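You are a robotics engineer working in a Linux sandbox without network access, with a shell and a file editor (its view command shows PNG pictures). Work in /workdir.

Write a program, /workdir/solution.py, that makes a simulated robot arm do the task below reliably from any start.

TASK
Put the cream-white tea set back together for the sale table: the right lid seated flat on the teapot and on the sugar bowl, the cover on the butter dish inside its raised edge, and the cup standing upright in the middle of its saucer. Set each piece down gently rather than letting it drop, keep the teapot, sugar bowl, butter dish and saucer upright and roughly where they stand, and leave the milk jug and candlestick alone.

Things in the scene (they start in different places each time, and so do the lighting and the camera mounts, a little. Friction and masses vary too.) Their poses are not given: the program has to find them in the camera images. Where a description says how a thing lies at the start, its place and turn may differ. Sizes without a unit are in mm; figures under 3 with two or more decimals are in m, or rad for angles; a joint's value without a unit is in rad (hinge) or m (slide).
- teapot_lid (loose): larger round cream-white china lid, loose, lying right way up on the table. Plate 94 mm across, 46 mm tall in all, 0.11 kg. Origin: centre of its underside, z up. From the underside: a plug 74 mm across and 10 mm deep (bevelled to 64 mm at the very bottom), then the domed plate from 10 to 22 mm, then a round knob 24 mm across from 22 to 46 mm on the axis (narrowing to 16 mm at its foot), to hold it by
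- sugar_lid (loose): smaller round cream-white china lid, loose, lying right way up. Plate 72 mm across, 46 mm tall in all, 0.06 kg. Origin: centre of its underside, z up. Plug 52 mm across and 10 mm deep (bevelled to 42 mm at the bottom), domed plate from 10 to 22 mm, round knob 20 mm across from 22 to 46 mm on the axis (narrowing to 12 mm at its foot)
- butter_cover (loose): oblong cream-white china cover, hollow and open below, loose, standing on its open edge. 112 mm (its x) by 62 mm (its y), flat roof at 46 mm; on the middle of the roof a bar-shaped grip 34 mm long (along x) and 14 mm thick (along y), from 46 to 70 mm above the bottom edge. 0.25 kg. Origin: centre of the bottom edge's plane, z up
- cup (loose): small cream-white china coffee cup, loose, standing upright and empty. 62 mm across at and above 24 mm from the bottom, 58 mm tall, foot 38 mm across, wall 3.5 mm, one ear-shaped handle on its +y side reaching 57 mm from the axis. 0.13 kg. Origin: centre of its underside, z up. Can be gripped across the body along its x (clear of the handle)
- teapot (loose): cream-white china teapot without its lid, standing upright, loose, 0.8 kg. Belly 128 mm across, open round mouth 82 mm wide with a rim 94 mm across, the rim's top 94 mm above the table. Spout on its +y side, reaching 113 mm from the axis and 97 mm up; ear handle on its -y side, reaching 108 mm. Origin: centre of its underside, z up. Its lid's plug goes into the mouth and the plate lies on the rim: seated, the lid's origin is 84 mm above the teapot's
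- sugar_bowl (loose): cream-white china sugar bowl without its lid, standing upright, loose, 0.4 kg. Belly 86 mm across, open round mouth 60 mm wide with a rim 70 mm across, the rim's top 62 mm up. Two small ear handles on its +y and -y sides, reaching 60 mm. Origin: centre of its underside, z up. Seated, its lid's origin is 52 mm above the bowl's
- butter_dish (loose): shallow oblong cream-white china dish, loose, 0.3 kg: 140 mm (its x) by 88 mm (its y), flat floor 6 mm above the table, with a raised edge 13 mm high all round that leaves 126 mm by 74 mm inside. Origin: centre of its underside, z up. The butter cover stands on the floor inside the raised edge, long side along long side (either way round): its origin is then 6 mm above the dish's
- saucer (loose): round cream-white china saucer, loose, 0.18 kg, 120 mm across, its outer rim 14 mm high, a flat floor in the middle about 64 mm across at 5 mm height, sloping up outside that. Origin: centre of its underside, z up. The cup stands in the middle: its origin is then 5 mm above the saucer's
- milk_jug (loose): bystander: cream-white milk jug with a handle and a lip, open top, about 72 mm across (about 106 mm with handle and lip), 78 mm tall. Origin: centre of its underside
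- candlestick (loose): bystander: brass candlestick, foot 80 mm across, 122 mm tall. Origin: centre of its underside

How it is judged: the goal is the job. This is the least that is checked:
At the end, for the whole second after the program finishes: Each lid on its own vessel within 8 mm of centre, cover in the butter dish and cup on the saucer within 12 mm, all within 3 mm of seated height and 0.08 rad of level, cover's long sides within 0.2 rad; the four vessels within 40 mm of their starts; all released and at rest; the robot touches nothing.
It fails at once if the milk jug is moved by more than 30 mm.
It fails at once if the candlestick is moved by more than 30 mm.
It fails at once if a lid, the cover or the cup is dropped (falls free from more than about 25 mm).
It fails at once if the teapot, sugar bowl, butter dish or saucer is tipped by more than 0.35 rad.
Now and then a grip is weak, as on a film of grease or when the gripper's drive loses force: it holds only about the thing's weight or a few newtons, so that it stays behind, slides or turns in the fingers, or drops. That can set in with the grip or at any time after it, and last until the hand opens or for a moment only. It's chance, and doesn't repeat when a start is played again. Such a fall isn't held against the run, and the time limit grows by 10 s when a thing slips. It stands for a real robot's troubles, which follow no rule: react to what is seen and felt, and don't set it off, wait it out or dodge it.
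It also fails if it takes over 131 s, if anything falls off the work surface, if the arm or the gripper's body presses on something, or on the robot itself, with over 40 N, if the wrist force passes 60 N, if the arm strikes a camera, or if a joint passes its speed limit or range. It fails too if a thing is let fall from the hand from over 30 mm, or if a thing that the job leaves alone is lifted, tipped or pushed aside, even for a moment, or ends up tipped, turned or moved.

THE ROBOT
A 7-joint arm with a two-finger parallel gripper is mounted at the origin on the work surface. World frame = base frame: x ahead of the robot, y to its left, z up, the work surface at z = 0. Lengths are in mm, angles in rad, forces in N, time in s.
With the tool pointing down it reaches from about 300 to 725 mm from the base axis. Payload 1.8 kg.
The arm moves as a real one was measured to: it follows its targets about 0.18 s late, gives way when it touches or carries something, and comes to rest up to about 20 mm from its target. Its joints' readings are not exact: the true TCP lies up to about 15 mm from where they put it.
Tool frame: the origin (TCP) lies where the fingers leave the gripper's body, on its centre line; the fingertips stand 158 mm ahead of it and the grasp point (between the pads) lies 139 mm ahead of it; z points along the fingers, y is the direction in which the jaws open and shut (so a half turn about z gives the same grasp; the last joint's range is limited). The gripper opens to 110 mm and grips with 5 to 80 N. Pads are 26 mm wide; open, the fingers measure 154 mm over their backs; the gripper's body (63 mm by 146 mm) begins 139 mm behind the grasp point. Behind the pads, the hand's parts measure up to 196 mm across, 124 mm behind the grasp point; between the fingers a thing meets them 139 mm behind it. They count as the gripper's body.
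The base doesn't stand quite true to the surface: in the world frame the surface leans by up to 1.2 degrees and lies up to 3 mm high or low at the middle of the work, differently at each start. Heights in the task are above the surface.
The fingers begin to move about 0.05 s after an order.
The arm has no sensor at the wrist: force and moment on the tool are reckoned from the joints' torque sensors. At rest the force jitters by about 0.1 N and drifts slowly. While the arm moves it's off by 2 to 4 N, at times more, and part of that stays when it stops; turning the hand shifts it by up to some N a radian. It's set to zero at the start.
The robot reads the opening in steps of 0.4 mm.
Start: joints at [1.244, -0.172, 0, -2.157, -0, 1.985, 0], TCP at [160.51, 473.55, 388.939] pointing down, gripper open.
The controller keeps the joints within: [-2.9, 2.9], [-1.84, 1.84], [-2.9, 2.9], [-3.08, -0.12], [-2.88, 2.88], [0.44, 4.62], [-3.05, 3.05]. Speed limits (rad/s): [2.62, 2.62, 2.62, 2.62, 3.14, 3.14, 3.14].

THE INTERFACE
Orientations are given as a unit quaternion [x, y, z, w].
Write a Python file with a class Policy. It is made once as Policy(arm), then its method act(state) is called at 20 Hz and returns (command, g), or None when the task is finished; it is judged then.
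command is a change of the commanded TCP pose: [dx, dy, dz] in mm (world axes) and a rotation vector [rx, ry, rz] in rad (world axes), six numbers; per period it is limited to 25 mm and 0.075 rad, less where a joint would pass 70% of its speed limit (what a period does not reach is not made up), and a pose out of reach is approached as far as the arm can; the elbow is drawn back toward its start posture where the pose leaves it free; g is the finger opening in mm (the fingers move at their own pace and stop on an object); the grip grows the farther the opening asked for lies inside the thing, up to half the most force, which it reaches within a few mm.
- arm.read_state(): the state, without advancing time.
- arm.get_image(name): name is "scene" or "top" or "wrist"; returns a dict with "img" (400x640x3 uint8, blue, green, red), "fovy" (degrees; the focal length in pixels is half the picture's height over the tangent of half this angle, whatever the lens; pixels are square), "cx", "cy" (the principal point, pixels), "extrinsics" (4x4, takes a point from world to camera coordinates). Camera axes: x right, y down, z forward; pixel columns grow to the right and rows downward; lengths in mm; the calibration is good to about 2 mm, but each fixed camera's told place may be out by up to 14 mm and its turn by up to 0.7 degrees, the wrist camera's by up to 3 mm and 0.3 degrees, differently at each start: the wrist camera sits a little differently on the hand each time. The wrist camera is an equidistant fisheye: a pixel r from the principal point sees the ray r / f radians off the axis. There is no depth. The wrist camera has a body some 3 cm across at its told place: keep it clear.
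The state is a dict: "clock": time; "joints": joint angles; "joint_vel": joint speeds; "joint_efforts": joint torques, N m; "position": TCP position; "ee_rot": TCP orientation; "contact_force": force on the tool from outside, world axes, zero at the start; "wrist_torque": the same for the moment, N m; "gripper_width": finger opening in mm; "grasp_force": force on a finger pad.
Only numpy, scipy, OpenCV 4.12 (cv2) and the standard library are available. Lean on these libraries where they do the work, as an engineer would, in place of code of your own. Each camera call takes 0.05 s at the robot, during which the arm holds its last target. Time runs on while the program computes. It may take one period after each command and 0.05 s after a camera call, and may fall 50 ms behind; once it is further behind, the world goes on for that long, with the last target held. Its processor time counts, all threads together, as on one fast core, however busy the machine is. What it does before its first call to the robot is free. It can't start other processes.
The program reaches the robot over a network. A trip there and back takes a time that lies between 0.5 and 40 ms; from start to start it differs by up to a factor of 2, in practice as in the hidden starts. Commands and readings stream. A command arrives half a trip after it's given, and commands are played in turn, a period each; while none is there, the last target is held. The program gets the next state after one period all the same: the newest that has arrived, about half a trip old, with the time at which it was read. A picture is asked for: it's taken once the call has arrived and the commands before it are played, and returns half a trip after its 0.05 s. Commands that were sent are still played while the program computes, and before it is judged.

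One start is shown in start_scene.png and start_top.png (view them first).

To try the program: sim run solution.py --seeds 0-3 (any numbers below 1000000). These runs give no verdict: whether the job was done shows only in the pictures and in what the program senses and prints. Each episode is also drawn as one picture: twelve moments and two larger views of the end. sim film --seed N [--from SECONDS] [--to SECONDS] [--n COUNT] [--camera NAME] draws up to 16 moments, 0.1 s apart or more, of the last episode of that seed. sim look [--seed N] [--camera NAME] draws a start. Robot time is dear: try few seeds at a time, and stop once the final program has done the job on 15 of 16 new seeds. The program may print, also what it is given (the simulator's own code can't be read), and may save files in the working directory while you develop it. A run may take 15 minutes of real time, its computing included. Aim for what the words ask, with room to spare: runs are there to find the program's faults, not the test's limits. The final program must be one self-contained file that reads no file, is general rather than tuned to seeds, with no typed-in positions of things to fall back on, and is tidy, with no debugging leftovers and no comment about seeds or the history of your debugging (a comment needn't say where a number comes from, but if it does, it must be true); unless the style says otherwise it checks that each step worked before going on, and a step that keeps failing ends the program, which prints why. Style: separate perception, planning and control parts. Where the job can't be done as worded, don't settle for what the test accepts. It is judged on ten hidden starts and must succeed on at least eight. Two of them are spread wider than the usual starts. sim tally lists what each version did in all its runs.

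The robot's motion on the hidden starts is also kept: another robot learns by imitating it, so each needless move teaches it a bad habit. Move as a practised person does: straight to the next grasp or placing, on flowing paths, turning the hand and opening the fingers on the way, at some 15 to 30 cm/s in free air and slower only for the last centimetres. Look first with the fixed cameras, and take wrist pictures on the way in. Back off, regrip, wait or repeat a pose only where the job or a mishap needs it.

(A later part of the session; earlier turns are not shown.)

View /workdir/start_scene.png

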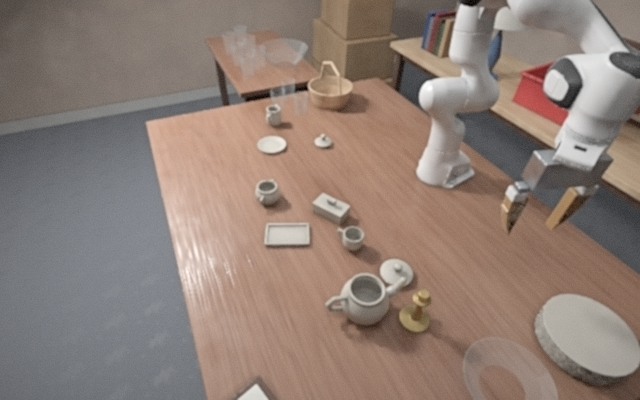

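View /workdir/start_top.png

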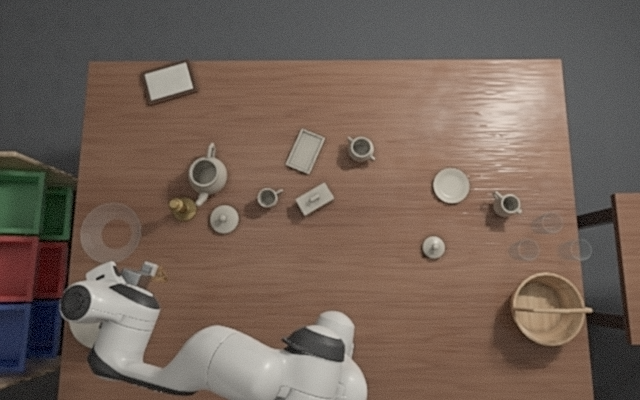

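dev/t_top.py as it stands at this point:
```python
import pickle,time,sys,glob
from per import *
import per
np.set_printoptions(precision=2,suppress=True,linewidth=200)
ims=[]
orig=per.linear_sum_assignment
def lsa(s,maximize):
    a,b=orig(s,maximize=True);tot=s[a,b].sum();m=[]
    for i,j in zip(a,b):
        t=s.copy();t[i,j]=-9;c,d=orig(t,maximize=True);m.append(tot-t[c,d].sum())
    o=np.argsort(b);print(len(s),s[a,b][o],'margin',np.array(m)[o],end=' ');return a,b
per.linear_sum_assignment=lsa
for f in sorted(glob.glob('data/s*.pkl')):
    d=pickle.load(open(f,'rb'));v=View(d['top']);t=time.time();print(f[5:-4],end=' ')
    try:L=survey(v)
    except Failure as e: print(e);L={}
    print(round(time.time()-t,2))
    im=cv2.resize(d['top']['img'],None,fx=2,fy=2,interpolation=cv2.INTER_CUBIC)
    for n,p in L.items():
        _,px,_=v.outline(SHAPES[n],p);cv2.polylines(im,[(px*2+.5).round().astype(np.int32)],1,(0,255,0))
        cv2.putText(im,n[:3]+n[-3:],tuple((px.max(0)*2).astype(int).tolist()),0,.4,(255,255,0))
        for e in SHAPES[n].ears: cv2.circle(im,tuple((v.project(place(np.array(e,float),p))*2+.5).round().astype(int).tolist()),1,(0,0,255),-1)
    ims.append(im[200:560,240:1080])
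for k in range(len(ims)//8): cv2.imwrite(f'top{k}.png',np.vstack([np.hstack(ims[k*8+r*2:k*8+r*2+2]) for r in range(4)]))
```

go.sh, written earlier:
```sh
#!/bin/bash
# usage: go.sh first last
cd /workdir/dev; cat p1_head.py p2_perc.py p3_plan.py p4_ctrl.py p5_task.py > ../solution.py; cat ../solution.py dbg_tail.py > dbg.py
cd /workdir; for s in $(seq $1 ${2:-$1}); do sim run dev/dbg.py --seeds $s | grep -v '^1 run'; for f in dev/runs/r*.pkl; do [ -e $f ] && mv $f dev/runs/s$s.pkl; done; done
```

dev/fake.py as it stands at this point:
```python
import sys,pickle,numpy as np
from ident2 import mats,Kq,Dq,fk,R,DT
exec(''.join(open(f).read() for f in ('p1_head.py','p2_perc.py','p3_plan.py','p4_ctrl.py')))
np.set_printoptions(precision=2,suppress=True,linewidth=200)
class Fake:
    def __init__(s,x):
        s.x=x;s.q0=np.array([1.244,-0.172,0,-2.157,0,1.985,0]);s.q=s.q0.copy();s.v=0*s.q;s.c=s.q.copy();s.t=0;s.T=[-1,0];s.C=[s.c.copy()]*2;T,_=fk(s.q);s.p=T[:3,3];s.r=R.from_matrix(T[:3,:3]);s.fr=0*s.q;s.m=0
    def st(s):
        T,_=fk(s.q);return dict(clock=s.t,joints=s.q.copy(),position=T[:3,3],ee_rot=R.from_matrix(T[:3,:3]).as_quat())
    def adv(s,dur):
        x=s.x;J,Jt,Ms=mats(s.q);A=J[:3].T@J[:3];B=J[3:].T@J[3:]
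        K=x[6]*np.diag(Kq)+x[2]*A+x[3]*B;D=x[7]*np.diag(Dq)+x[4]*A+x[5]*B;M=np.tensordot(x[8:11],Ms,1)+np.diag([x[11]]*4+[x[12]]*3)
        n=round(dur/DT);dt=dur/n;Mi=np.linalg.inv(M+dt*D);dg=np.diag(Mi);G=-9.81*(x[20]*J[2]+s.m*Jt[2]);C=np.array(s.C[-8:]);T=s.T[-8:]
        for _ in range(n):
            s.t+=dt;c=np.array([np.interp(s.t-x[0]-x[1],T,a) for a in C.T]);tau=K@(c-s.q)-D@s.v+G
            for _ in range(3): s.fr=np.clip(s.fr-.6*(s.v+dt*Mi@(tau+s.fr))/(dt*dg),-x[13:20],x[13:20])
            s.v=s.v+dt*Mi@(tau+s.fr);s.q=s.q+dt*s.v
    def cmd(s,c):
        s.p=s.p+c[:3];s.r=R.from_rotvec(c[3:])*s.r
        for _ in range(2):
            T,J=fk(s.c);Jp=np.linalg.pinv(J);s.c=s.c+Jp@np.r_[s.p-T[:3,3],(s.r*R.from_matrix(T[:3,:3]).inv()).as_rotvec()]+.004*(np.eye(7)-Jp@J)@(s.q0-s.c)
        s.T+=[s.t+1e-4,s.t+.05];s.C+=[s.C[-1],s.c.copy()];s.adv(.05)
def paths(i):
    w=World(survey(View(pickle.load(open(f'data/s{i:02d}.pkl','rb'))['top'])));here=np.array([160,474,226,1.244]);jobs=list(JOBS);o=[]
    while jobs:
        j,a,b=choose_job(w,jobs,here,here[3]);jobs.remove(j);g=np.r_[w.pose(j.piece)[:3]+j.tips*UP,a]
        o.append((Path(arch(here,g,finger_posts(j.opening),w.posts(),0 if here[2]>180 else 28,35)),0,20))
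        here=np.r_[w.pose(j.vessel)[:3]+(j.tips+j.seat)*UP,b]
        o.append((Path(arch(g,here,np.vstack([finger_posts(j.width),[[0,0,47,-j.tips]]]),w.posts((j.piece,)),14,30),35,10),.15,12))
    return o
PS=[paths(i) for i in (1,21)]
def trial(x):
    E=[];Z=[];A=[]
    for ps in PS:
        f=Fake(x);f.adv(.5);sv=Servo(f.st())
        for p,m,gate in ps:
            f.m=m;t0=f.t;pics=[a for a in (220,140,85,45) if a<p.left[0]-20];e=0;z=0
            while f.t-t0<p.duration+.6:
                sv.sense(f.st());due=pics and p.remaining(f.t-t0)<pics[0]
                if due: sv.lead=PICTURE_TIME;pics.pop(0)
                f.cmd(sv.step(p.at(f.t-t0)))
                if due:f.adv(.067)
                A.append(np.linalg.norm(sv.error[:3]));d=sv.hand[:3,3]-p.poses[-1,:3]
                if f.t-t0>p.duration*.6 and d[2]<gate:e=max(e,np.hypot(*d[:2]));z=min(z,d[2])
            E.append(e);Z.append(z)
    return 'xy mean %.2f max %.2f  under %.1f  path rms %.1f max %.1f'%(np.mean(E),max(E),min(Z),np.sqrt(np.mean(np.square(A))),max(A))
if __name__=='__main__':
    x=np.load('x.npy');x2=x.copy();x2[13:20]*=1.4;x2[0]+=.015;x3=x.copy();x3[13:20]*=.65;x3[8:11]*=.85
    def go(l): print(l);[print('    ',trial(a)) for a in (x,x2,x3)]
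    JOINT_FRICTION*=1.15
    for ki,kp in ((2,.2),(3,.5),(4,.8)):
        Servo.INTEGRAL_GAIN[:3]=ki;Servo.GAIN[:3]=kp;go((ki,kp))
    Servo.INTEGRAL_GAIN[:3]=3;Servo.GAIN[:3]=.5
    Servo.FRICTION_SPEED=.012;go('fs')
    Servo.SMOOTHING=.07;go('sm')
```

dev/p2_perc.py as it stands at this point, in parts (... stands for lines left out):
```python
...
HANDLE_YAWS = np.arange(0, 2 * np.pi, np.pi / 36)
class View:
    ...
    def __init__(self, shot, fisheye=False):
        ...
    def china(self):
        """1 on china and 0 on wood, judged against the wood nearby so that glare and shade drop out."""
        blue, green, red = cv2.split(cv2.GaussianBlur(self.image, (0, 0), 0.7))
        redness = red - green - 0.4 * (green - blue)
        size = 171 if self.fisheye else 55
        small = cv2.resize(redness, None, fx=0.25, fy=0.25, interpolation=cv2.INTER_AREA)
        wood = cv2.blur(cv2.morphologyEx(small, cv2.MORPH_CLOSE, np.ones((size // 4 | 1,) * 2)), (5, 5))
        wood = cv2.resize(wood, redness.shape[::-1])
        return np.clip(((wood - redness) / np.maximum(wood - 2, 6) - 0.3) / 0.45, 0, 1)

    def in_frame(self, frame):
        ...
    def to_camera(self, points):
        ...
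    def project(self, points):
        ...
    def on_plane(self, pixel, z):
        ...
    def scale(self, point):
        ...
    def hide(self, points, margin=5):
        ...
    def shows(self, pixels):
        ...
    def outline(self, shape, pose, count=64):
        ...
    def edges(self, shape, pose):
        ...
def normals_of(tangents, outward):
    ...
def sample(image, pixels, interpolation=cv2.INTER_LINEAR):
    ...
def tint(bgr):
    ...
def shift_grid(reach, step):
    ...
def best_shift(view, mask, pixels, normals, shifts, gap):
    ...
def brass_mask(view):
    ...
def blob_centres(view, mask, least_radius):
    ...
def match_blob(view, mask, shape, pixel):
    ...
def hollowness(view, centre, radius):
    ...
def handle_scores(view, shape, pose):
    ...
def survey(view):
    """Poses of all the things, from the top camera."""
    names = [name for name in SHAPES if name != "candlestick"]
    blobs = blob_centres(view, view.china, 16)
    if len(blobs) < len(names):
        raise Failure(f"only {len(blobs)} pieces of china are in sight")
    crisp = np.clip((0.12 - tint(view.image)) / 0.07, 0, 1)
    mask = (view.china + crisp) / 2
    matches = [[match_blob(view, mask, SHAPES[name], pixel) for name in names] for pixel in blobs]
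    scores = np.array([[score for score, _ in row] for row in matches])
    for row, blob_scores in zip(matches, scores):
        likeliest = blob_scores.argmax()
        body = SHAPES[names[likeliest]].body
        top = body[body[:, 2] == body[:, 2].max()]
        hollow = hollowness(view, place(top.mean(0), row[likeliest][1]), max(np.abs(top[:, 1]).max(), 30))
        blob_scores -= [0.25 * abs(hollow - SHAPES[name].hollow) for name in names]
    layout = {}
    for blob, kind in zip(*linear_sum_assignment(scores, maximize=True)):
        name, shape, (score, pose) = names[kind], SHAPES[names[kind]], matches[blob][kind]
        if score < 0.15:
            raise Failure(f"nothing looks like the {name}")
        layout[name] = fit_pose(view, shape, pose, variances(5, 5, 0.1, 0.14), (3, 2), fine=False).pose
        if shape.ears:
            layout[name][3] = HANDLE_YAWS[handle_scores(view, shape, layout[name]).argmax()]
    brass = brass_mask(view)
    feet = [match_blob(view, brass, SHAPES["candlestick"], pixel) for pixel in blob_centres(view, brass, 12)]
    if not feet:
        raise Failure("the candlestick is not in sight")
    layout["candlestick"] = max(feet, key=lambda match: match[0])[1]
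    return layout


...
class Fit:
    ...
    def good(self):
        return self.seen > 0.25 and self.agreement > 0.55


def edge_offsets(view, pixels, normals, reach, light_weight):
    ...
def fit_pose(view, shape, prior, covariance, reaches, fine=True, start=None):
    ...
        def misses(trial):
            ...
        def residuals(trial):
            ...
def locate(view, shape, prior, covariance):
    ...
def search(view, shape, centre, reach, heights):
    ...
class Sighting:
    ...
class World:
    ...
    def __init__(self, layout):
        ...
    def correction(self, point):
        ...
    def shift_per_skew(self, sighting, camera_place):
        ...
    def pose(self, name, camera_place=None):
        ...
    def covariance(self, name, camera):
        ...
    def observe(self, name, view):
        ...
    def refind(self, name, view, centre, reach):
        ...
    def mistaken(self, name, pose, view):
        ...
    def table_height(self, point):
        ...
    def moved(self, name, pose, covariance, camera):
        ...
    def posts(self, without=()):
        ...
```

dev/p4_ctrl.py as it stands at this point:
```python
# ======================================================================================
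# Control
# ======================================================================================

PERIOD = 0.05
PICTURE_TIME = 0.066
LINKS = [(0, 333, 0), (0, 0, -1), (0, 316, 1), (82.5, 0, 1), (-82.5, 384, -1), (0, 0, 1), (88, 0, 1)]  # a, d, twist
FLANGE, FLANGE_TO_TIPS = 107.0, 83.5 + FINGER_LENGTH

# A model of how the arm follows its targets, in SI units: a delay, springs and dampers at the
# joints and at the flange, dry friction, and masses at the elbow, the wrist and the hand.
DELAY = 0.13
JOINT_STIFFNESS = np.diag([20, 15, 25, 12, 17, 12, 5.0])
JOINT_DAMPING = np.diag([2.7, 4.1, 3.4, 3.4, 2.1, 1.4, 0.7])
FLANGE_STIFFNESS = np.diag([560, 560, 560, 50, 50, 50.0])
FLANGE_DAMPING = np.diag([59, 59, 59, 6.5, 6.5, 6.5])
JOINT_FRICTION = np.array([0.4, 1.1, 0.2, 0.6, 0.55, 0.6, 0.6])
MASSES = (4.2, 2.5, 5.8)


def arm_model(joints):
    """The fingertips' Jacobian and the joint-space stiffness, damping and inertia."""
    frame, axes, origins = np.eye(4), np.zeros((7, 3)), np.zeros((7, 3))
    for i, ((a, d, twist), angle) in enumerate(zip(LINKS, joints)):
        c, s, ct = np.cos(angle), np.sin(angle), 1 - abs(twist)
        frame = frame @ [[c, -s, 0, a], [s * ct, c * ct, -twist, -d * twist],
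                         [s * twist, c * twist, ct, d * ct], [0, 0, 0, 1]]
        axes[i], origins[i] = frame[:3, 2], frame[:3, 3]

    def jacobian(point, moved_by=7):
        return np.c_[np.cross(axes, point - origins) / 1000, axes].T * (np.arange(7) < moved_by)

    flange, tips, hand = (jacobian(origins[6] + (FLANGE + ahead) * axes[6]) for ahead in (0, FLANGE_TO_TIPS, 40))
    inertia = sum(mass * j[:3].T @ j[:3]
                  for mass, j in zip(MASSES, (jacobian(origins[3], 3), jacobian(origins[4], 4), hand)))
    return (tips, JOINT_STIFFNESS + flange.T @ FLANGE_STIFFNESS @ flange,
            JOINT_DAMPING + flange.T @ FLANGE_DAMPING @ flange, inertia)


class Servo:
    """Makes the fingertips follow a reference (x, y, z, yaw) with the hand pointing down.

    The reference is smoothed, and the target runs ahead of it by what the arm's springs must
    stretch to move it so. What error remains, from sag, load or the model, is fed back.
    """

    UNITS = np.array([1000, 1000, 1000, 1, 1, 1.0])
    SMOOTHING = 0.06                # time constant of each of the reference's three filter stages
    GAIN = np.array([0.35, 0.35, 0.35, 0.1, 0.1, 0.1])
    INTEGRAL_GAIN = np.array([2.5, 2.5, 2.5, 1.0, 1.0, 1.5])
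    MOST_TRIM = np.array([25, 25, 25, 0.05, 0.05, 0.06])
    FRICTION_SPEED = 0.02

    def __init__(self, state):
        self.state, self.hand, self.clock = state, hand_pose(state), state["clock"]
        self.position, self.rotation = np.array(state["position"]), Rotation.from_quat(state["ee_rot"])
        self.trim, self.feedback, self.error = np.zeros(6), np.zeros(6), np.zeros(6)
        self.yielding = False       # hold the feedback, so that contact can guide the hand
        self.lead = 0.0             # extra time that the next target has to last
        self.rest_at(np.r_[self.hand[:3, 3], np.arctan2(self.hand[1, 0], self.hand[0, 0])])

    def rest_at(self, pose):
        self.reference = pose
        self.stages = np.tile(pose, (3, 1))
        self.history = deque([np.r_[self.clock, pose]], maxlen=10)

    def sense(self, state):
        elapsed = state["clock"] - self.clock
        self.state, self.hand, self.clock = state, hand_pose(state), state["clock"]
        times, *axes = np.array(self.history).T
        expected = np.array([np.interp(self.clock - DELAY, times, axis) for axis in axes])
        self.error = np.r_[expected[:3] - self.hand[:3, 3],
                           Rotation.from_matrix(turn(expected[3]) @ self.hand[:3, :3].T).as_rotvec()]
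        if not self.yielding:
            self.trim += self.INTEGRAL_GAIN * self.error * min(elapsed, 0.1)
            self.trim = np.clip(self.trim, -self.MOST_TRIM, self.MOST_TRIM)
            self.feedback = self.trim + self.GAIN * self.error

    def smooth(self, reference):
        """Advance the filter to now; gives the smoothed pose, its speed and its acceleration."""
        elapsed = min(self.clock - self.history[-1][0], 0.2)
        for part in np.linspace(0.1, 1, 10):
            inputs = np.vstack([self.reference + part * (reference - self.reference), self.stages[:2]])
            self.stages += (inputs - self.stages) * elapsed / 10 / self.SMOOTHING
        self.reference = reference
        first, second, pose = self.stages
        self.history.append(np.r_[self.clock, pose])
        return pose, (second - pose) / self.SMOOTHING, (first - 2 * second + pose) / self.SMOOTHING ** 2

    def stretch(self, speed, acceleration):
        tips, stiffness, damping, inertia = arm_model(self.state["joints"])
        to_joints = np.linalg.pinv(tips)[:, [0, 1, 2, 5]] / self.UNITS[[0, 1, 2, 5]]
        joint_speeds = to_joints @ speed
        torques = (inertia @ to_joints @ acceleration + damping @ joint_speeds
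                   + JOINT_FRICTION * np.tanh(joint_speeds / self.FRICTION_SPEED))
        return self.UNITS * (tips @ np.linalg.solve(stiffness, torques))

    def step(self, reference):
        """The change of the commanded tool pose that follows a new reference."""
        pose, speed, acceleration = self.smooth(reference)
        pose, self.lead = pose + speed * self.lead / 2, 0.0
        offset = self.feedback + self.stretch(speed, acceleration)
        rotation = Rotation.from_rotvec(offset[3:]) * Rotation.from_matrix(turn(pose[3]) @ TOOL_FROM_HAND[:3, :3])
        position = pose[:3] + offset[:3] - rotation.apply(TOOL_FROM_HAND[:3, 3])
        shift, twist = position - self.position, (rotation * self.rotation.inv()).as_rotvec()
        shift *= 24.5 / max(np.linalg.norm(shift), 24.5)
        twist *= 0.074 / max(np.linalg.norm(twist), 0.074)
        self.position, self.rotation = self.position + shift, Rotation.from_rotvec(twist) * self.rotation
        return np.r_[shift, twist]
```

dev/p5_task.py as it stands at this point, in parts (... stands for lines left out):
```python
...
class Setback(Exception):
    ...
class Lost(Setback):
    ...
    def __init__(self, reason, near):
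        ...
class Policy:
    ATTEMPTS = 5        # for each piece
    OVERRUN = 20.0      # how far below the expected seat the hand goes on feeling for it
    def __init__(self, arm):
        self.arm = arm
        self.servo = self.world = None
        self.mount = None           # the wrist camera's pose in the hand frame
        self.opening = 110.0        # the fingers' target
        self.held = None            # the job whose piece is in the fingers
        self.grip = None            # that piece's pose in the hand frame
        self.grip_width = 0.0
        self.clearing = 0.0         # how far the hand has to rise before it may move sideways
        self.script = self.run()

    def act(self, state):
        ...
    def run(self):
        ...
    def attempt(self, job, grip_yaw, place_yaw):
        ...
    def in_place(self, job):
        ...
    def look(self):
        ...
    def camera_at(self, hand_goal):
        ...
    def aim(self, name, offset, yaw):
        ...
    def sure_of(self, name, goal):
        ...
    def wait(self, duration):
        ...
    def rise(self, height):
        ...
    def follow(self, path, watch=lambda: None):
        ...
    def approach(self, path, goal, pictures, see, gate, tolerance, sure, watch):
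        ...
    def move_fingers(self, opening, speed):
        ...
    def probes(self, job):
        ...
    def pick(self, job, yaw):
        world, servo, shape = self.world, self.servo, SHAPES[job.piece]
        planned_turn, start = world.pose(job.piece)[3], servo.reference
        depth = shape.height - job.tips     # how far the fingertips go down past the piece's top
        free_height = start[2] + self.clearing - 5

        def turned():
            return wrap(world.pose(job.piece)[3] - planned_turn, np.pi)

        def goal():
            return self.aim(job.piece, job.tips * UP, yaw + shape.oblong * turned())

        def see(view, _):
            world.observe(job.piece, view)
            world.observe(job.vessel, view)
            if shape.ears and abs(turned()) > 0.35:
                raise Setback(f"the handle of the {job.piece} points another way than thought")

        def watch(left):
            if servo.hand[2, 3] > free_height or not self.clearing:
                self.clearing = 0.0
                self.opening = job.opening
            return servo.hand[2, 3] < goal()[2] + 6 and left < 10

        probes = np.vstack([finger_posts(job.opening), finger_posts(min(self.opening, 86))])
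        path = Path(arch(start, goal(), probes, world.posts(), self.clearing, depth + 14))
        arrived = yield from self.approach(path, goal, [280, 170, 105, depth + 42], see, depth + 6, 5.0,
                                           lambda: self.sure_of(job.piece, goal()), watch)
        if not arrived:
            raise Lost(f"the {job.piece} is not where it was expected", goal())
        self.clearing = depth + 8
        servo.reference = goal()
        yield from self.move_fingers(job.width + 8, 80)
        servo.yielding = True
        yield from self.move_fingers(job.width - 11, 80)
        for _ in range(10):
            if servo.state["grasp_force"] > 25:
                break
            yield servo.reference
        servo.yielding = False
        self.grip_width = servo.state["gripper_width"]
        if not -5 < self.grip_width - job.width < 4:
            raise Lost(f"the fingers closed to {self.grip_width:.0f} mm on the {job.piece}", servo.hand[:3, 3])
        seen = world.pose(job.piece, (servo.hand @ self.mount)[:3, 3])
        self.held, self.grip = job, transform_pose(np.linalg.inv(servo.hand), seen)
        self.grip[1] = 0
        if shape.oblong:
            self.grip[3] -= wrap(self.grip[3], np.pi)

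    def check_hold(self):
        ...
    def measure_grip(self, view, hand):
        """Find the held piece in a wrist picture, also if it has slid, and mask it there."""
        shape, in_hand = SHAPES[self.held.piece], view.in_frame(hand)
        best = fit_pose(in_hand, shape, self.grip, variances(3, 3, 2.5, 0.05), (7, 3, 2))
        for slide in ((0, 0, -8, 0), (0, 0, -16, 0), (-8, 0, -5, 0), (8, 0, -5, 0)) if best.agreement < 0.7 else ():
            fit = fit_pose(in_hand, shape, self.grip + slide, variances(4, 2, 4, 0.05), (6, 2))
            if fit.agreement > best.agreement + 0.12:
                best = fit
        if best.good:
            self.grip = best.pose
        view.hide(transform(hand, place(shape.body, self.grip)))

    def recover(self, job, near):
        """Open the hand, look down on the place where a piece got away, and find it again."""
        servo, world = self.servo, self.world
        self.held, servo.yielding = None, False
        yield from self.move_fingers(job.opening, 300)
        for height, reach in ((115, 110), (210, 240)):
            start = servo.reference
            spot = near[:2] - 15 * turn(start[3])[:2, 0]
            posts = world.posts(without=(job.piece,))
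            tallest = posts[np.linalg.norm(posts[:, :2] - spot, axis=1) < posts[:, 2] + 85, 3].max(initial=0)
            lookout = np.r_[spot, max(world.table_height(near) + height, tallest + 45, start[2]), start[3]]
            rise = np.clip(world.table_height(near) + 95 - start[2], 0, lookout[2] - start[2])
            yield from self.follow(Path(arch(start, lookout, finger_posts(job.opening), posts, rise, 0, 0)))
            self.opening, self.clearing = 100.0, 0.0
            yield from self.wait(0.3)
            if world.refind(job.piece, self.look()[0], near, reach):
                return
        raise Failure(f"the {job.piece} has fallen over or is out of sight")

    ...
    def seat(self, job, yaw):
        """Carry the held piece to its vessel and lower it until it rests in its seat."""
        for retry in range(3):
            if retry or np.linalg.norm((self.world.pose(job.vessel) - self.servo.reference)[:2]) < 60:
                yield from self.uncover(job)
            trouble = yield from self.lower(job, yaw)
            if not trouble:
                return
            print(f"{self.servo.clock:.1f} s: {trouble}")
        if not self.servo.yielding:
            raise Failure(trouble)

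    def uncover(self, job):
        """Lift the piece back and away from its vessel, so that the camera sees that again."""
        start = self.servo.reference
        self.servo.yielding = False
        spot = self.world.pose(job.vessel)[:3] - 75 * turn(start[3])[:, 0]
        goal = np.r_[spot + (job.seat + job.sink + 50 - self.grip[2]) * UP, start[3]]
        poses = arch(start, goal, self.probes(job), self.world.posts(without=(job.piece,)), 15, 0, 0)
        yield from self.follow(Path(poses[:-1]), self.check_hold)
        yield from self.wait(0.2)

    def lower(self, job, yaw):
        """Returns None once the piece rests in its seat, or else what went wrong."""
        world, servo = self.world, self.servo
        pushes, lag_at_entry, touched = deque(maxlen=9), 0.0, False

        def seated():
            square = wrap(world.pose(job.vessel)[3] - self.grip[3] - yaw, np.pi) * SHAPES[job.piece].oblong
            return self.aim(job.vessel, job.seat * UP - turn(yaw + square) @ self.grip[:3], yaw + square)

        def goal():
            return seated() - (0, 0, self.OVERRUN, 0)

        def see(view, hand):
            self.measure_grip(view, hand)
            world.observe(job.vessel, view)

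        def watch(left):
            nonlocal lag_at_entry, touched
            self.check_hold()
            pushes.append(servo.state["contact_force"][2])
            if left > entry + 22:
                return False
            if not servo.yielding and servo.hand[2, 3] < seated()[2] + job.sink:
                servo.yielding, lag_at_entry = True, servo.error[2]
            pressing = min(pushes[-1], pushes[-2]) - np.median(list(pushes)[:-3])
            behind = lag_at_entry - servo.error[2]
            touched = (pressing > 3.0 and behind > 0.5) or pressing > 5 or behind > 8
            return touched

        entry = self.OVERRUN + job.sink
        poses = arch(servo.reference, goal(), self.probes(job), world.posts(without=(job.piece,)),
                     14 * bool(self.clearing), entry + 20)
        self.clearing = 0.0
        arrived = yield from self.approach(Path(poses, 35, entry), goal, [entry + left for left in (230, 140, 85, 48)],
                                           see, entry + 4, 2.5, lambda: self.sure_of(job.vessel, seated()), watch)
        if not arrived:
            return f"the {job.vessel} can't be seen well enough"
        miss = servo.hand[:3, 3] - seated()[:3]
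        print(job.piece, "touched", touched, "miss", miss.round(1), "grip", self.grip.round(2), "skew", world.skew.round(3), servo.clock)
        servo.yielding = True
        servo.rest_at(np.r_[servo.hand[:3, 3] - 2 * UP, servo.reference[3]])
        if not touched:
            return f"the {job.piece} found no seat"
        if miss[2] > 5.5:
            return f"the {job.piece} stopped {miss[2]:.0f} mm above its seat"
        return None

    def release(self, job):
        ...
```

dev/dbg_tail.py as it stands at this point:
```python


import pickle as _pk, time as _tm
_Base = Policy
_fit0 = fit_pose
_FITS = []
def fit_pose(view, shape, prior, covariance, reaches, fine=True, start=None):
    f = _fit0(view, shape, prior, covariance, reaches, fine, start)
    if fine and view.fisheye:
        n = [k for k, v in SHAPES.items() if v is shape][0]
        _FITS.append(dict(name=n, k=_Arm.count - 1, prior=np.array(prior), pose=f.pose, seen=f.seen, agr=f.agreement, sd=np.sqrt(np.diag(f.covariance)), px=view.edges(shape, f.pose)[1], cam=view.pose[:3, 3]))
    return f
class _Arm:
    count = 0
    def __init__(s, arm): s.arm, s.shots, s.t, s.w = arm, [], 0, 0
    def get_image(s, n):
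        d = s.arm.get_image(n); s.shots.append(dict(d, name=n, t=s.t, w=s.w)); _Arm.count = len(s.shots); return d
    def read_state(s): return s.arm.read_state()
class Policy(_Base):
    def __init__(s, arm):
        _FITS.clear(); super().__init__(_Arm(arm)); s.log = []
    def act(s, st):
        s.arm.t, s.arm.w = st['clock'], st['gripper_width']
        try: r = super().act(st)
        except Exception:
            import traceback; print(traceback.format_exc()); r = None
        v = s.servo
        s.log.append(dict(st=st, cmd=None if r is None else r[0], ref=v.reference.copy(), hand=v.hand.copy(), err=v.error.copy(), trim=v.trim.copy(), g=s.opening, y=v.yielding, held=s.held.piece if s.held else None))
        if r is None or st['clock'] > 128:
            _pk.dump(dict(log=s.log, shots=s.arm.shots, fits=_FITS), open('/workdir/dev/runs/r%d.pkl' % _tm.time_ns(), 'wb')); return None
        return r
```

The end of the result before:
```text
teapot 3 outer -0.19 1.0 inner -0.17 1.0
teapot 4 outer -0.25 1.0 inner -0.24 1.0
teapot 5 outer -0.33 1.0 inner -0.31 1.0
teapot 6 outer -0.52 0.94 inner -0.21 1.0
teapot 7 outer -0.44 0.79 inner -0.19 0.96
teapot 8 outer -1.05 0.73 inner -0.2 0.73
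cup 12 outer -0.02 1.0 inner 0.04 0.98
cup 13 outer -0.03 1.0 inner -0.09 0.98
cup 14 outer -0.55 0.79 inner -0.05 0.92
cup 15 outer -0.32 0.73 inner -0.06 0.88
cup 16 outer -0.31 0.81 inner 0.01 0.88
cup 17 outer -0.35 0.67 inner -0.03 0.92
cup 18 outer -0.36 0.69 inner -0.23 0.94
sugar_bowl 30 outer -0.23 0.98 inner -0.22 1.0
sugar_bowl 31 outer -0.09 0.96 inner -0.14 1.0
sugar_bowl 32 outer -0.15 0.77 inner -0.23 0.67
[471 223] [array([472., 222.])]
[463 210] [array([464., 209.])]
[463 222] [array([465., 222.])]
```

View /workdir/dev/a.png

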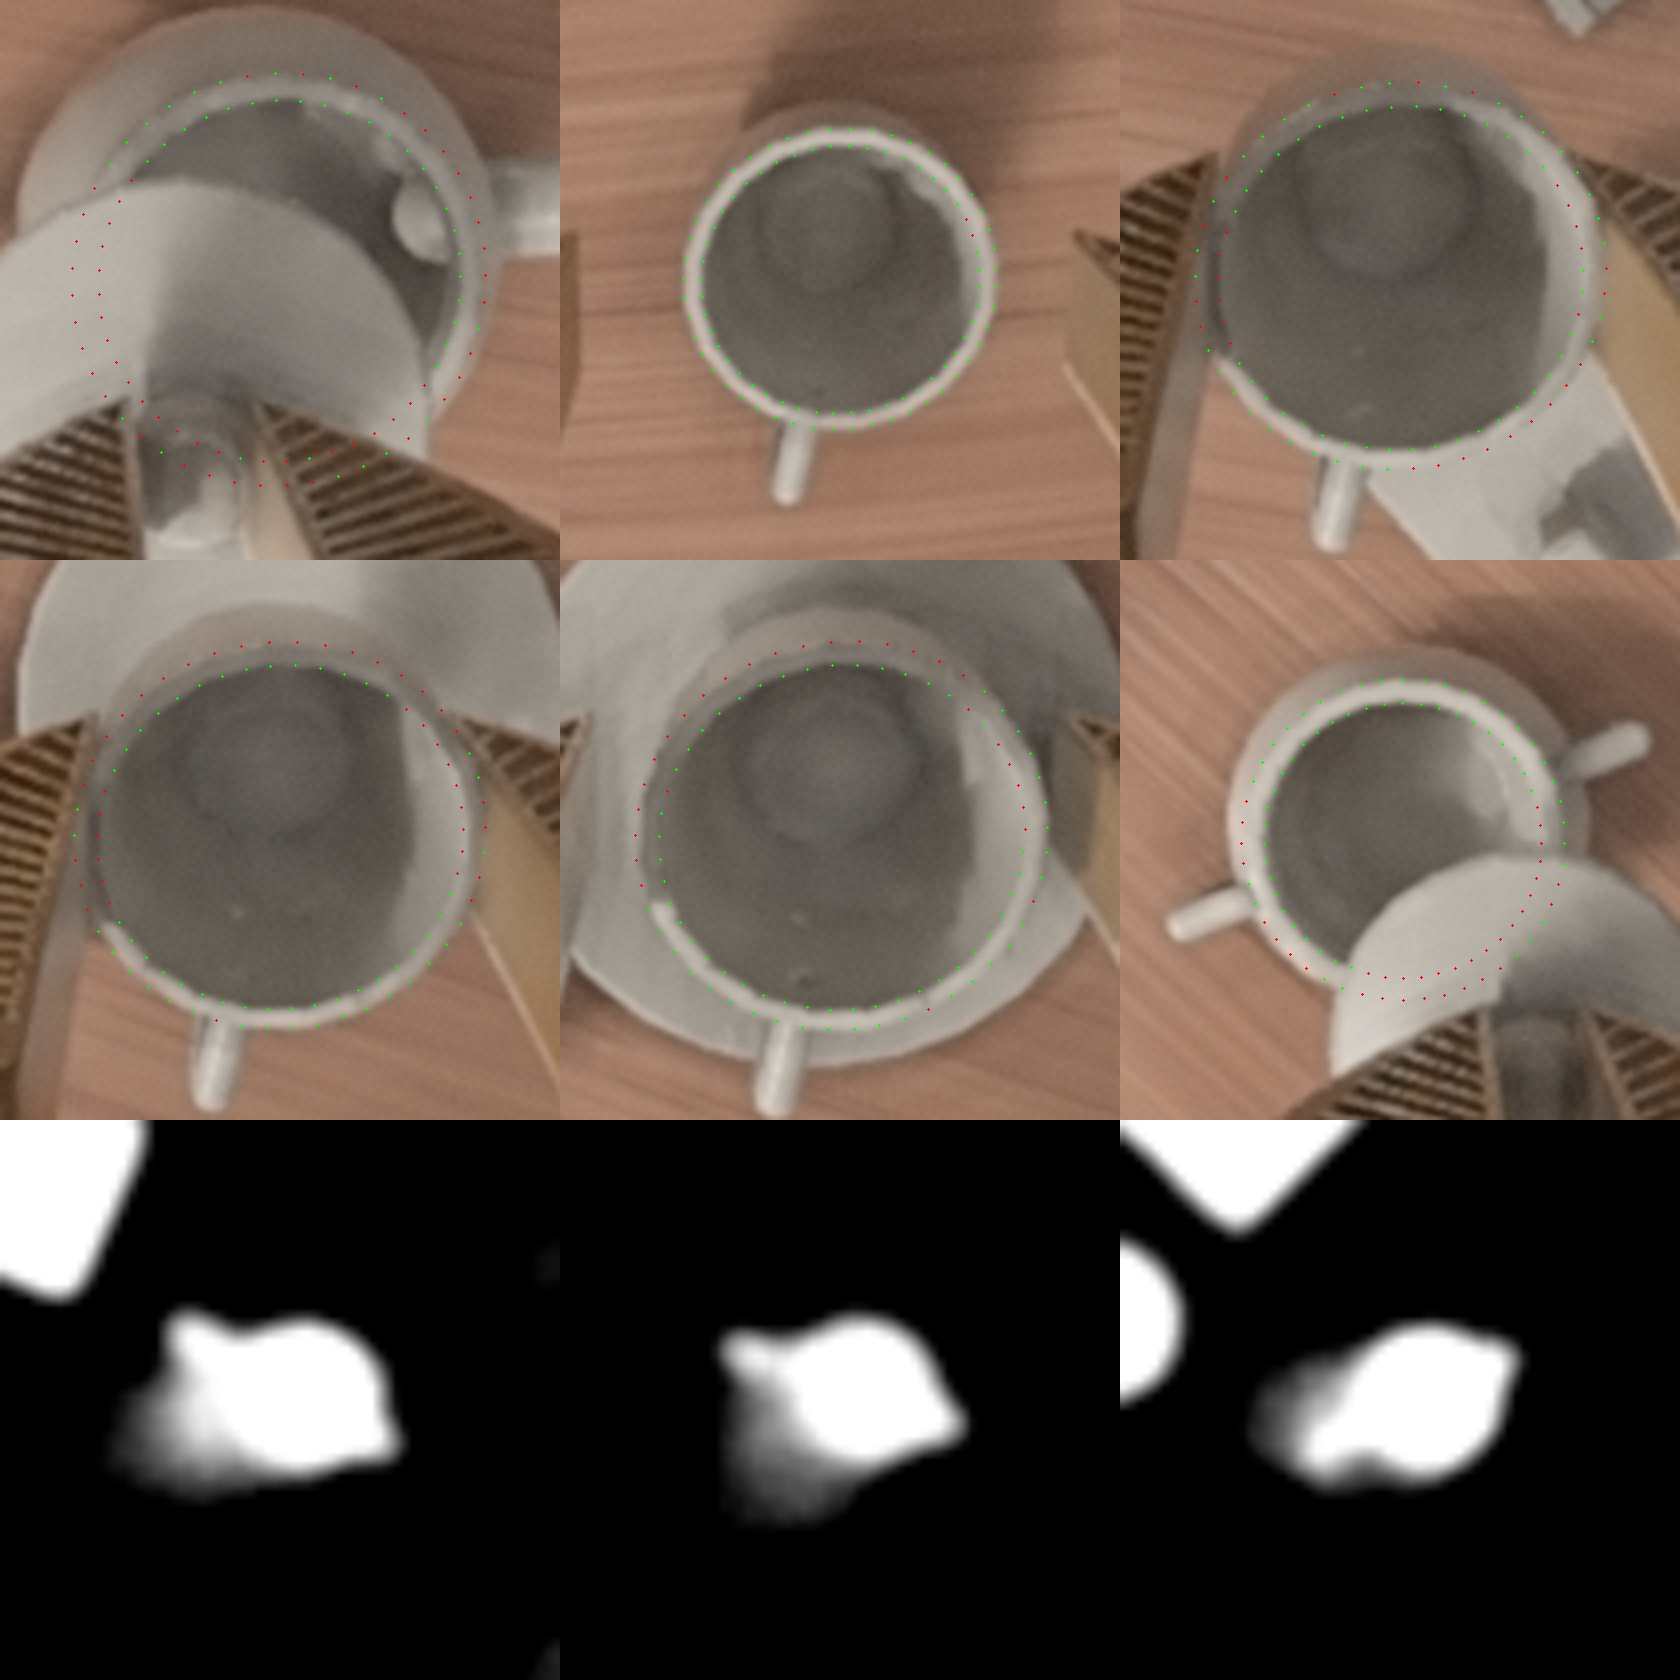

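```bash
cd /workdir/dev; python3 - <<'E'
def sub(f,*pairs):
    s=open(f).read()
    for a,b in pairs:
        assert a in s,(f,a)
        s=s.replace(a,b)
    open(f,'w').write(s)
sub('p1_head.py',("(47, 15)","(47, 13)"),("(36, 15)","(36, 13)"))
sub('p2_perc.py',('''        """1 on china and 0 on wood, judged against the wood nearby so that glare and shade drop out."""
        blue, green, red = cv2.split(cv2.GaussianBlur(self.image, (0, 0), 0.7))
        redness = red - green - 0.4 * (green - blue)
        size = 171 if self.fisheye else 55
        small = cv2.resize(redness, None, fx=0.25, fy=0.25, interpolation=cv2.INTER_AREA)
        wood = cv2.blur(cv2.morphologyEx(small, cv2.MORPH_CLOSE, np.ones((size // 4 | 1,) * 2)), (5, 5))
        wood = cv2.resize(wood, redness.shape[::-1])
        return np.clip(((wood - redness) / np.maximum(wood - 2, 6) - 0.3) / 0.45, 0, 1)
''','''        """1 on china and 0 on wood: less red than the wood nearby, which glare isn't, and pale, which shade isn't."""
        image = cv2.GaussianBlur(self.image, (0, 0), 0.6)
        blue, green, red = cv2.split(image)
        redness = red - green - 0.4 * (green - blue)
        small = cv2.resize(redness, None, fx=0.25, fy=0.25, interpolation=cv2.INTER_AREA)
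        window = np.ones((43, 43) if self.fisheye else (13, 13))
        wood = cv2.resize(cv2.blur(cv2.morphologyEx(small, cv2.MORPH_CLOSE, window), (5, 5)), redness.shape[::-1])
        not_red = ((wood - redness) / np.maximum(wood - 2, 6) - 0.3) / 0.35
        tints = tint(image)
        wood_tint = float(np.percentile(tints[100:280:4, 150:490:4], 60))
        pale = (0.95 - tints / wood_tint) / 0.4
        return np.clip(np.minimum(not_red, pale), 0, 1)
'''),('''    crisp = np.clip((0.12 - tint(view.image)) / 0.07, 0, 1)
    mask = (view.china + crisp) / 2
''',''),("match_blob(view, mask, SHAPES[name], pixel)","match_blob(view, view.china, SHAPES[name], pixel)"),("self.agreement > 0.55","self.agreement > 0.5"))
sub('p4_ctrl.py',('''        self.yielding = False       # hold the feedback, so that contact can guide the hand
''','''        self.yielding = FIRM        # axes on which the feedback is held, so that contact can guide the hand
'''),('''        if not self.yielding:
            self.trim += self.INTEGRAL_GAIN * self.error * min(elapsed, 0.1)
            self.trim = np.clip(self.trim, -self.MOST_TRIM, self.MOST_TRIM)
            self.feedback = self.trim + self.GAIN * self.error
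''','''        self.trim += self.INTEGRAL_GAIN * self.error * min(elapsed, 0.1) * ~self.yielding
        self.trim = np.clip(self.trim, -self.MOST_TRIM, self.MOST_TRIM)
        self.feedback = np.where(self.yielding, self.feedback, self.trim + self.GAIN * self.error)
'''),("MASSES = (4.2, 2.5, 5.8)\n","MASSES = (4.2, 2.5, 5.8)\n\nFIRM, SOFT_DOWN, SOFT = np.zeros(6, bool), np.arange(6) == 2, np.ones(6, bool)\n"))
sub('p5_task.py',("servo.yielding = True","servo.yielding = SOFT"),("servo.yielding = False","servo.yielding = FIRM"),("None, False\n        yield from self.move_f","None, FIRM\n        yield from self.move_f"),
("if not servo.yielding and servo.hand","if servo.yielding is FIRM and servo.hand"),("lag_at_entry = True,","lag_at_entry = SOFT_DOWN,"),("if not self.servo.yielding:","if self.servo.yielding is FIRM:"),
('''        best = fit_pose(in_hand, shape, self.grip, variances(3, 3, 2.5, 0.05), (7, 3, 2))
        for slide in ((0, 0, -8, 0), (0, 0, -16, 0), (-8, 0, -5, 0), (8, 0, -5, 0)) if best.agreement < 0.7 else ():
            fit = fit_pose(in_hand, shape, self.grip + slide, variances(4, 2, 4, 0.05), (6, 2))
            if fit.agreement > best.agreement + 0.12:
                best = fit
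        if best.good:
            self.grip = best.pose
''','''        if self.grip_measured:
            best = fit_pose(in_hand, shape, self.grip, variances(0.3, 0.2, 0.5, 0.005), (2,))
        else:
            best = fit_pose(in_hand, shape, self.grip, variances(3, 3, 2.5, 0.05), (7, 3, 2))
        for slide in ((0, 0, -5, 0), (0, 0, -15, 0), (-8, 0, -5, 0), (8, 0, -5, 0)) if best.agreement < 0.65 else ():
            fit = fit_pose(in_hand, shape, self.grip + slide, variances(4, 1, 4, 0.03), (6, 2))
            if fit.agreement > best.agreement + 0.15:
                best = fit
        if best.good:
            self.grip, self.grip_measured = best.pose, True
'''),("        self.grip[1] = 0\n","        self.grip[1], self.grip_measured = 0, False\n"),("        self.grip_width = 0.0\n","        self.grip_width, self.grip_measured = 0.0, False\n"))
sub('dbg_tail.py',("y=v.yielding","y=int(v.yielding.any())"),("hand=v.hand.copy()","hand=hand_pose(st)"))
E
cat > ed.py <<'E'
def sub(f,*pairs):
    s=open(f).read()
    for a,b in pairs:
        assert a in s,(f,a)
        s=s.replace(a,b)
    open(f,'w').write(s)
E
cat p1_head.py p2_perc.py > per.py; python3 t_top.py; ./go.sh 8; ./go.sh 9;  ./go.sh 14; ./go.sh 21
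```

```text
s00 11 [0.75 0.71 0.75 0.78 0.7  0.73 0.7  0.75 0.65] margin [0.44 0.33 0.49 0.33 0.85 0.44 0.46 0.53 0.33] 0.28
s01 12 [0.64 0.78 0.65 0.7  0.68 0.71 0.77 0.79 0.65] margin [0.38 0.37 0.36 0.18 0.82 0.43 0.56 0.7  0.18] 0.3
s02 12 [0.69 0.79 0.86 0.79 0.71 0.75 0.83 0.74 0.72] margin [0.4  0.43 0.59 0.37 0.65 0.51 0.65 0.65 0.37] 0.31
s03 12 [0.71 0.78 0.74 0.79 0.69 0.76 0.78 0.72 0.67] margin [0.5  0.33 0.47 0.42 0.78 0.47 0.51 0.63 0.35] 0.29
s04 12 [0.8  0.86 0.73 0.79 0.64 0.76 0.82 0.87 0.68] margin [0.63 0.47 0.45 0.42 0.6  0.43 0.61 0.8  0.37] 0.31
s05 11 [0.76 0.74 0.69 0.76 0.73 0.75 0.68 0.79 0.66] margin [0.48 0.28 0.36 0.3  0.92 0.33 0.48 0.67 0.3 ] 0.35
s06 11 [0.79 0.85 0.77 0.71 0.66 0.71 0.69 0.83 0.68] margin [0.56 0.42 0.47 0.33 0.79 0.53 0.45 0.72 0.33] 0.25
s07 12 [0.74 0.83 0.82 0.77 0.73 0.76 0.73 0.84 0.66] margin [0.45 0.51 0.57 0.44 0.79 0.49 0.44 0.73 0.44] 0.25
s08 13 [0.71 0.75 0.64 0.69 0.72 0.69 0.71 0.74 0.71] margin [0.46 0.39 0.31 0.27 0.76 0.41 0.52 0.67 0.27] 0.28
s09 11 [0.82 0.84 0.77 0.76 0.69 0.77 0.8  0.85 0.66] margin [0.49 0.45 0.47 0.28 0.88 0.49 0.61 0.74 0.28] 0.32
s10 10 [0.75 0.8  0.69 0.8  0.72 0.75 0.83 0.76 0.6 ] margin [0.54 0.39 0.4  0.22 0.89 0.35 0.59 0.69 0.22] 0.32
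s11 11 [0.79 0.83 0.6  0.75 0.67 0.73 0.73 0.86 0.66] margin [0.56 0.42 0.28 0.45 0.84 0.38 0.49 0.78 0.38] 0.35
s12 11 [0.72 0.83 0.81 0.79 0.64 0.71 0.68 0.78 0.73] margin [0.48 0.41 0.54 0.4  0.8  0.58 0.5  0.73 0.4 ] 0.34
s13 13 [0.73 0.76 0.7  0.79 0.7  0.71 0.83 0.78 0.7 ] margin [0.47 0.32 0.34 0.5  0.81 0.44 0.62 0.71 0.42] 0.39
s14 10 [0.79 0.8  0.77 0.81 0.65 0.72 0.78 0.76 0.72] margin [0.59 0.44 0.45 0.57 0.8  0.53 0.54 0.68 0.53] 0.33
s15 10 [0.76 0.81 0.78 0.79 0.66 0.73 0.79 0.81 0.5 ] margin [0.53 0.23 0.46 0.24 0.8  0.32 0.55 0.75 0.23] 0.33
s16 12 [0.64 0.83 0.76 0.8  0.71 0.76 0.65 0.8  0.68] margin [0.41 0.4  0.45 0.3  0.85 0.53 0.42 0.71 0.3 ] 0.38
s17 11 [0.8  0.82 0.73 0.75 0.66 0.76 0.69 0.75 0.68] margin [0.52 0.4  0.38 0.3  0.82 0.51 0.49 0.67 0.3 ] 0.35
s18 11 [0.76 0.79 0.81 0.75 0.66 0.73 0.77 0.75 0.69] margin [0.53 0.39 0.49 0.36 0.65 0.44 0.56 0.66 0.36] 0.34
s19 11 [0.8  0.84 0.74 0.72 0.7  0.75 0.82 0.87 0.5 ] margin [0.6  0.45 0.41 0.11 0.74 0.37 0.59 0.77 0.11] 0.28
s20 12 [0.79 0.83 0.73 0.73 0.62 0.7  0.75 0.78 0.63] margin [0.62 0.46 0.44 0.25 0.69 0.48 0.56 0.68 0.25] 0.27
s21 11 [0.78 0.83 0.8  0.76 0.53 0.72 0.73 0.78 0.63] margin [0.55 0.39 0.49 0.41 0.52 0.37 0.54 0.74 0.37] 0.26
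s22 11 [0.8  0.84 0.82 0.79 0.73 0.76 0.79 0.79 0.66] margin [0.6  0.48 0.56 0.36 0.68 0.5  0.59 0.71 0.34] 0.25
s23 11 [0.69 0.76 0.81 0.79 0.7  0.76 0.74 0.76 0.66] margin [0.5  0.37 0.53 0.33 0.81 0.52 0.52 0.67 0.33] 0.24
seed 8: ran (18.87 s, 0.22 s of it while the program computed)
  peaks (forces smoothed over 0.04 s; joint_speed as a share of its limit): {'wrist_N': 6.96, 'joint_speed': 0.42}
  printed:
    teapot_lid touched True miss [-0.3  0.6  3. ] grip [ -0.16  -0.46 -27.32  -0.59] skew [ 0.006  0.003 -0.006] 6.6333
       after [-0.27  0.15  2.16 -5.3 ]
    cup touched True miss [ 0.9  1.  -0.9] grip [ -1.33  -0.28 -23.68   4.1 ] skew [ 0.017 -0.007 -0.012] 12.2167
       after [ 1.    1.82 -1.02  4.3 ]
    16.0 s: the fingers closed to 13 mm on the sugar_lid
    Traceback (most recent call last):
      File "/workdir/dev/dbg.py", line 927, in attempt
        yield from self.pick(job, grip_yaw)
      File "/workdir/dev/dbg.py", line 1086, in pick
        raise Lost(f"the fingers closed to {self.grip_width:.0f} mm on the {job.piece}", servo.hand[:3, 3])
    program.Lost: the fingers closed to 13 mm on the sugar_lid
    
    During handling of the above exception, another exception occurred:
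    
    Traceback (most recent call last):
      File "/workdir/dev/dbg.py", line 1238, in act
        try: r = super().act(st)
                 ~~~~~~~~~~~^^^^
      File "/workdir/dev/dbg.py", line 893, in act
        reference = next(self.script)
      File "/workdir/dev/dbg.py", line 913, in run
        if (yield from self.attempt(job, grip_yaw, place_yaw)):
            ^^^^^^^^^^^^^^^^^^^^^^^^^^^^^^^^^^^^^^^^^^^^^^^^^
      File "/workdir/dev/dbg.py", line 932, in attempt
        yield from self.recover(job, lost.near)
      File "/workdir/dev/dbg.py", line 1127, in recover
        if world.refind(job.piece, self.look()[0], near, reach):
           ~~~~~~~~~~~~^^^^^^^^^^^^^^^^^^^^^^^^^^^^^^^^^^^^^^^^
      File "/workdir/dev/dbg.py", line 565, in refind
        if np.linalg.norm((self.pose(other) - centre)[:2]) < 90}
                           ~~~~~~~~~~~~~~~~~^~~~~~~~
    ValueError: operands could not be broadcast together with shapes (4,) (3,) 
seed 8 drawn, picture: /workdir/pics/film_29_8.png
seed 9: ran (12.27 s, 0.19 s of it while the program computed)
  peaks (forces smoothed over 0.04 s; joint_speed as a share of its limit): {'wrist_N': 3.75, 'joint_speed': 0.46}
  printed:
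    teapot_lid touched True miss [-0.2  0.  -2. ] grip [  0.6   -1.81 -26.95  -0.79] skew [ 0.009  0.006 -0.011] 6.2333
       after [-0.03 -0.92 -1.3  -1.56]
    9.4 s: the fingers closed to 13 mm on the sugar_lid
    Traceback (most recent call last):
      File "/workdir/dev/dbg.py", line 927, in attempt
        yield from self.pick(job, grip_yaw)
      File "/workdir/dev/dbg.py", line 1086, in pick
        raise Lost(f"the fingers closed to {self.grip_width:.0f} mm on the {job.piece}", servo.hand[:3, 3])
    program.Lost: the fingers closed to 13 mm on the sugar_lid
    
    During handling of the above exception, another exception occurred:
    
    Traceback (most recent call last):
      File "/workdir/dev/dbg.py", line 1238, in act
        try: r = super().act(st)
                 ~~~~~~~~~~~^^^^
      File "/workdir/dev/dbg.py", line 893, in act
        reference = next(self.script)
      File "/workdir/dev/dbg.py", line 913, in run
        if (yield from self.attempt(job, grip_yaw, place_yaw)):
            ^^^^^^^^^^^^^^^^^^^^^^^^^^^^^^^^^^^^^^^^^^^^^^^^^
      File "/workdir/dev/dbg.py", line 932, in attempt
        yield from self.recover(job, lost.near)
      File "/workdir/dev/dbg.py", line 1127, in recover
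        if world.refind(job.piece, self.look()[0], near, reach):
           ~~~~~~~~~~~~^^^^^^^^^^^^^^^^^^^^^^^^^^^^^^^^^^^^^^^^
      File "/workdir/dev/dbg.py", line 565, in refind
        if np.linalg.norm((self.pose(other) - centre)[:2]) < 90}
                           ~~~~~~~~~~~~~~~~~^~~~~~~~
    ValueError: operands could not be broadcast together with shapes (4,) (3,) 
seed 9 drawn, picture: /workdir/pics/film_30_9.png
seed 14: ran (19.23 s, 0.27 s of it while the program computed)
  peaks (forces smoothed over 0.04 s; joint_speed as a share of its limit): {'wrist_N': 6.89, 'joint_speed': 0.44}
  printed:
    butter_cover touched True miss [-0.6  2.1  2.1] grip [  1.35  -1.73 -52.03   0.  ] skew [ 0.002  0.008 -0.01 ] 6.125
       after [-0.07  2.75  0.24  0.01]
    sugar_lid touched True miss [ 1.5 -1.2  2.4] grip [  0.75  -2.4  -26.08  -0.2 ] skew [ 0.01   0.006 -0.009] 12.825
       after [ 0.59 -0.51  0.71 -5.11]
    16.4 s: the teapot_lid slipped out of the fingers
    Traceback (most recent call last):
      File "/workdir/dev/dbg.py", line 928, in attempt
        yield from self.seat(job, place_yaw)
      File "/workdir/dev/dbg.py", line 1138, in seat
        trouble = yield from self.lower(job, yaw)
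                  ^^^^^^^^^^^^^^^^^^^^^^^^^^^^^^^
      File "/workdir/dev/dbg.py", line 1188, in lower
        arrived = yield from self.approach(Path(poses, 35, entry), goal, [entry + left for left in (230, 140, 85, 48)],
                  ^^^^^^^^^^^^^^^^^^^^^^^^^^^^^^^^^^^^^^^^^^^^^^^^^^^^^^^^^^^^^^^^^^^^^^^^^^^^^^^^^^^^^^^^^^^^^^^^^^^^^
      File "/workdir/dev/dbg.py", line 1024, in approach
        if watch(left):
           ~~~~~^^^^^^
      File "/workdir/dev/dbg.py", line 1173, in watch
        self.check_hold()
        ~~~~~~~~~~~~~~~^^
      File "/workdir/dev/dbg.py", line 1095, in check_hold
        raise Lost(f"the {self.held.piece} slipped out of the fingers", self.servo.hand[:3, 3])
    program.Lost: the teapot_lid slipped out of the fingers
    
    During handling of the above exception, another exception occurred:
    
    Traceback (most recent call last):
      File "/workdir/dev/dbg.py", line 1238, in act
        try: r = super().act(st)
                 ~~~~~~~~~~~^^^^
      File "/workdir/dev/dbg.py", line 893, in act
        reference = next(self.script)
      File "/workdir/dev/dbg.py", line 913, in run
        if (yield from self.attempt(job, grip_yaw, place_yaw)):
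            ^^^^^^^^^^^^^^^^^^^^^^^^^^^^^^^^^^^^^^^^^^^^^^^^^
      File "/workdir/dev/dbg.py", line 932, in attempt
        yield from self.recover(job, lost.near)
      File "/workdir/dev/dbg.py", line 1127, in recover
        if world.refind(job.piece, self.look()[0], near, reach):
           ~~~~~~~~~~~~^^^^^^^^^^^^^^^^^^^^^^^^^^^^^^^^^^^^^^^^
      File "/workdir/dev/dbg.py", line 565, in refind
        if np.linalg.norm((self.pose(other) - centre)[:2]) < 90}
                           ~~~~~~~~~~~~~~~~~^~~~~~~~
    ValueError: operands could not be broadcast together with shapes (4,) (3,) 
seed 14 drawn, picture: /workdir/pics/film_31_14.png
seed 21: ran (19.23 s, 0.23 s of it while the program computed)
  peaks (forces smoothed over 0.04 s; joint_speed as a share of its limit): {'wrist_N': 4.85, 'joint_speed': 0.45}
  printed:
    cup touched True miss [ 2.5  1.6 -2.9] grip [  0.33  -1.24 -24.5   -1.13] skew [ 0.008  0.008 -0.009] 6.7833
       after [ 2.42  1.78 -0.71 -0.34]
    butter_cover touched True miss [ 1.2 -0.2  1.4] grip [  0.7   -1.39 -52.27  -0.  ] skew [ 0.018  0.007 -0.013] 13.35
       after [ 1.39 -2.98  2.12  0.01]
    16.4 s: the fingers closed to 13 mm on the sugar_lid
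    Traceback (most recent call last):
      File "/workdir/dev/dbg.py", line 927, in attempt
        yield from self.pick(job, grip_yaw)
      File "/workdir/dev/dbg.py", line 1086, in pick
        raise Lost(f"the fingers closed to {self.grip_width:.0f} mm on the {job.piece}", servo.hand[:3, 3])
    program.Lost: the fingers closed to 13 mm on the sugar_lid
    
    During handling of the above exception, another exception occurred:
    
    Traceback (most recent call last):
      File "/workdir/dev/dbg.py", line 1238, in act
        try: r = super().act(st)
                 ~~~~~~~~~~~^^^^
      File "/workdir/dev/dbg.py", line 893, in act
        reference = next(self.script)
      File "/workdir/dev/dbg.py", line 913, in run
        if (yield from self.attempt(job, grip_yaw, place_yaw)):
            ^^^^^^^^^^^^^^^^^^^^^^^^^^^^^^^^^^^^^^^^^^^^^^^^^
      File "/workdir/dev/dbg.py", line 932, in attempt
        yield from self.recover(job, lost.near)
      File "/workdir/dev/dbg.py", line 1127, in recover
        if world.refind(job.piece, self.look()[0], near, reach):
           ~~~~~~~~~~~~^^^^^^^^^^^^^^^^^^^^^^^^^^^^^^^^^^^^^^^^
      File "/workdir/dev/dbg.py", line 565, in refind
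        if np.linalg.norm((self.pose(other) - centre)[:2]) < 90}
                           ~~~~~~~~~~~~~~~~~^~~~~~~~
    ValueError: operands could not be broadcast together with shapes (4,) (3,) 
seed 21 drawn, picture: /workdir/pics/film_32_21.png
```

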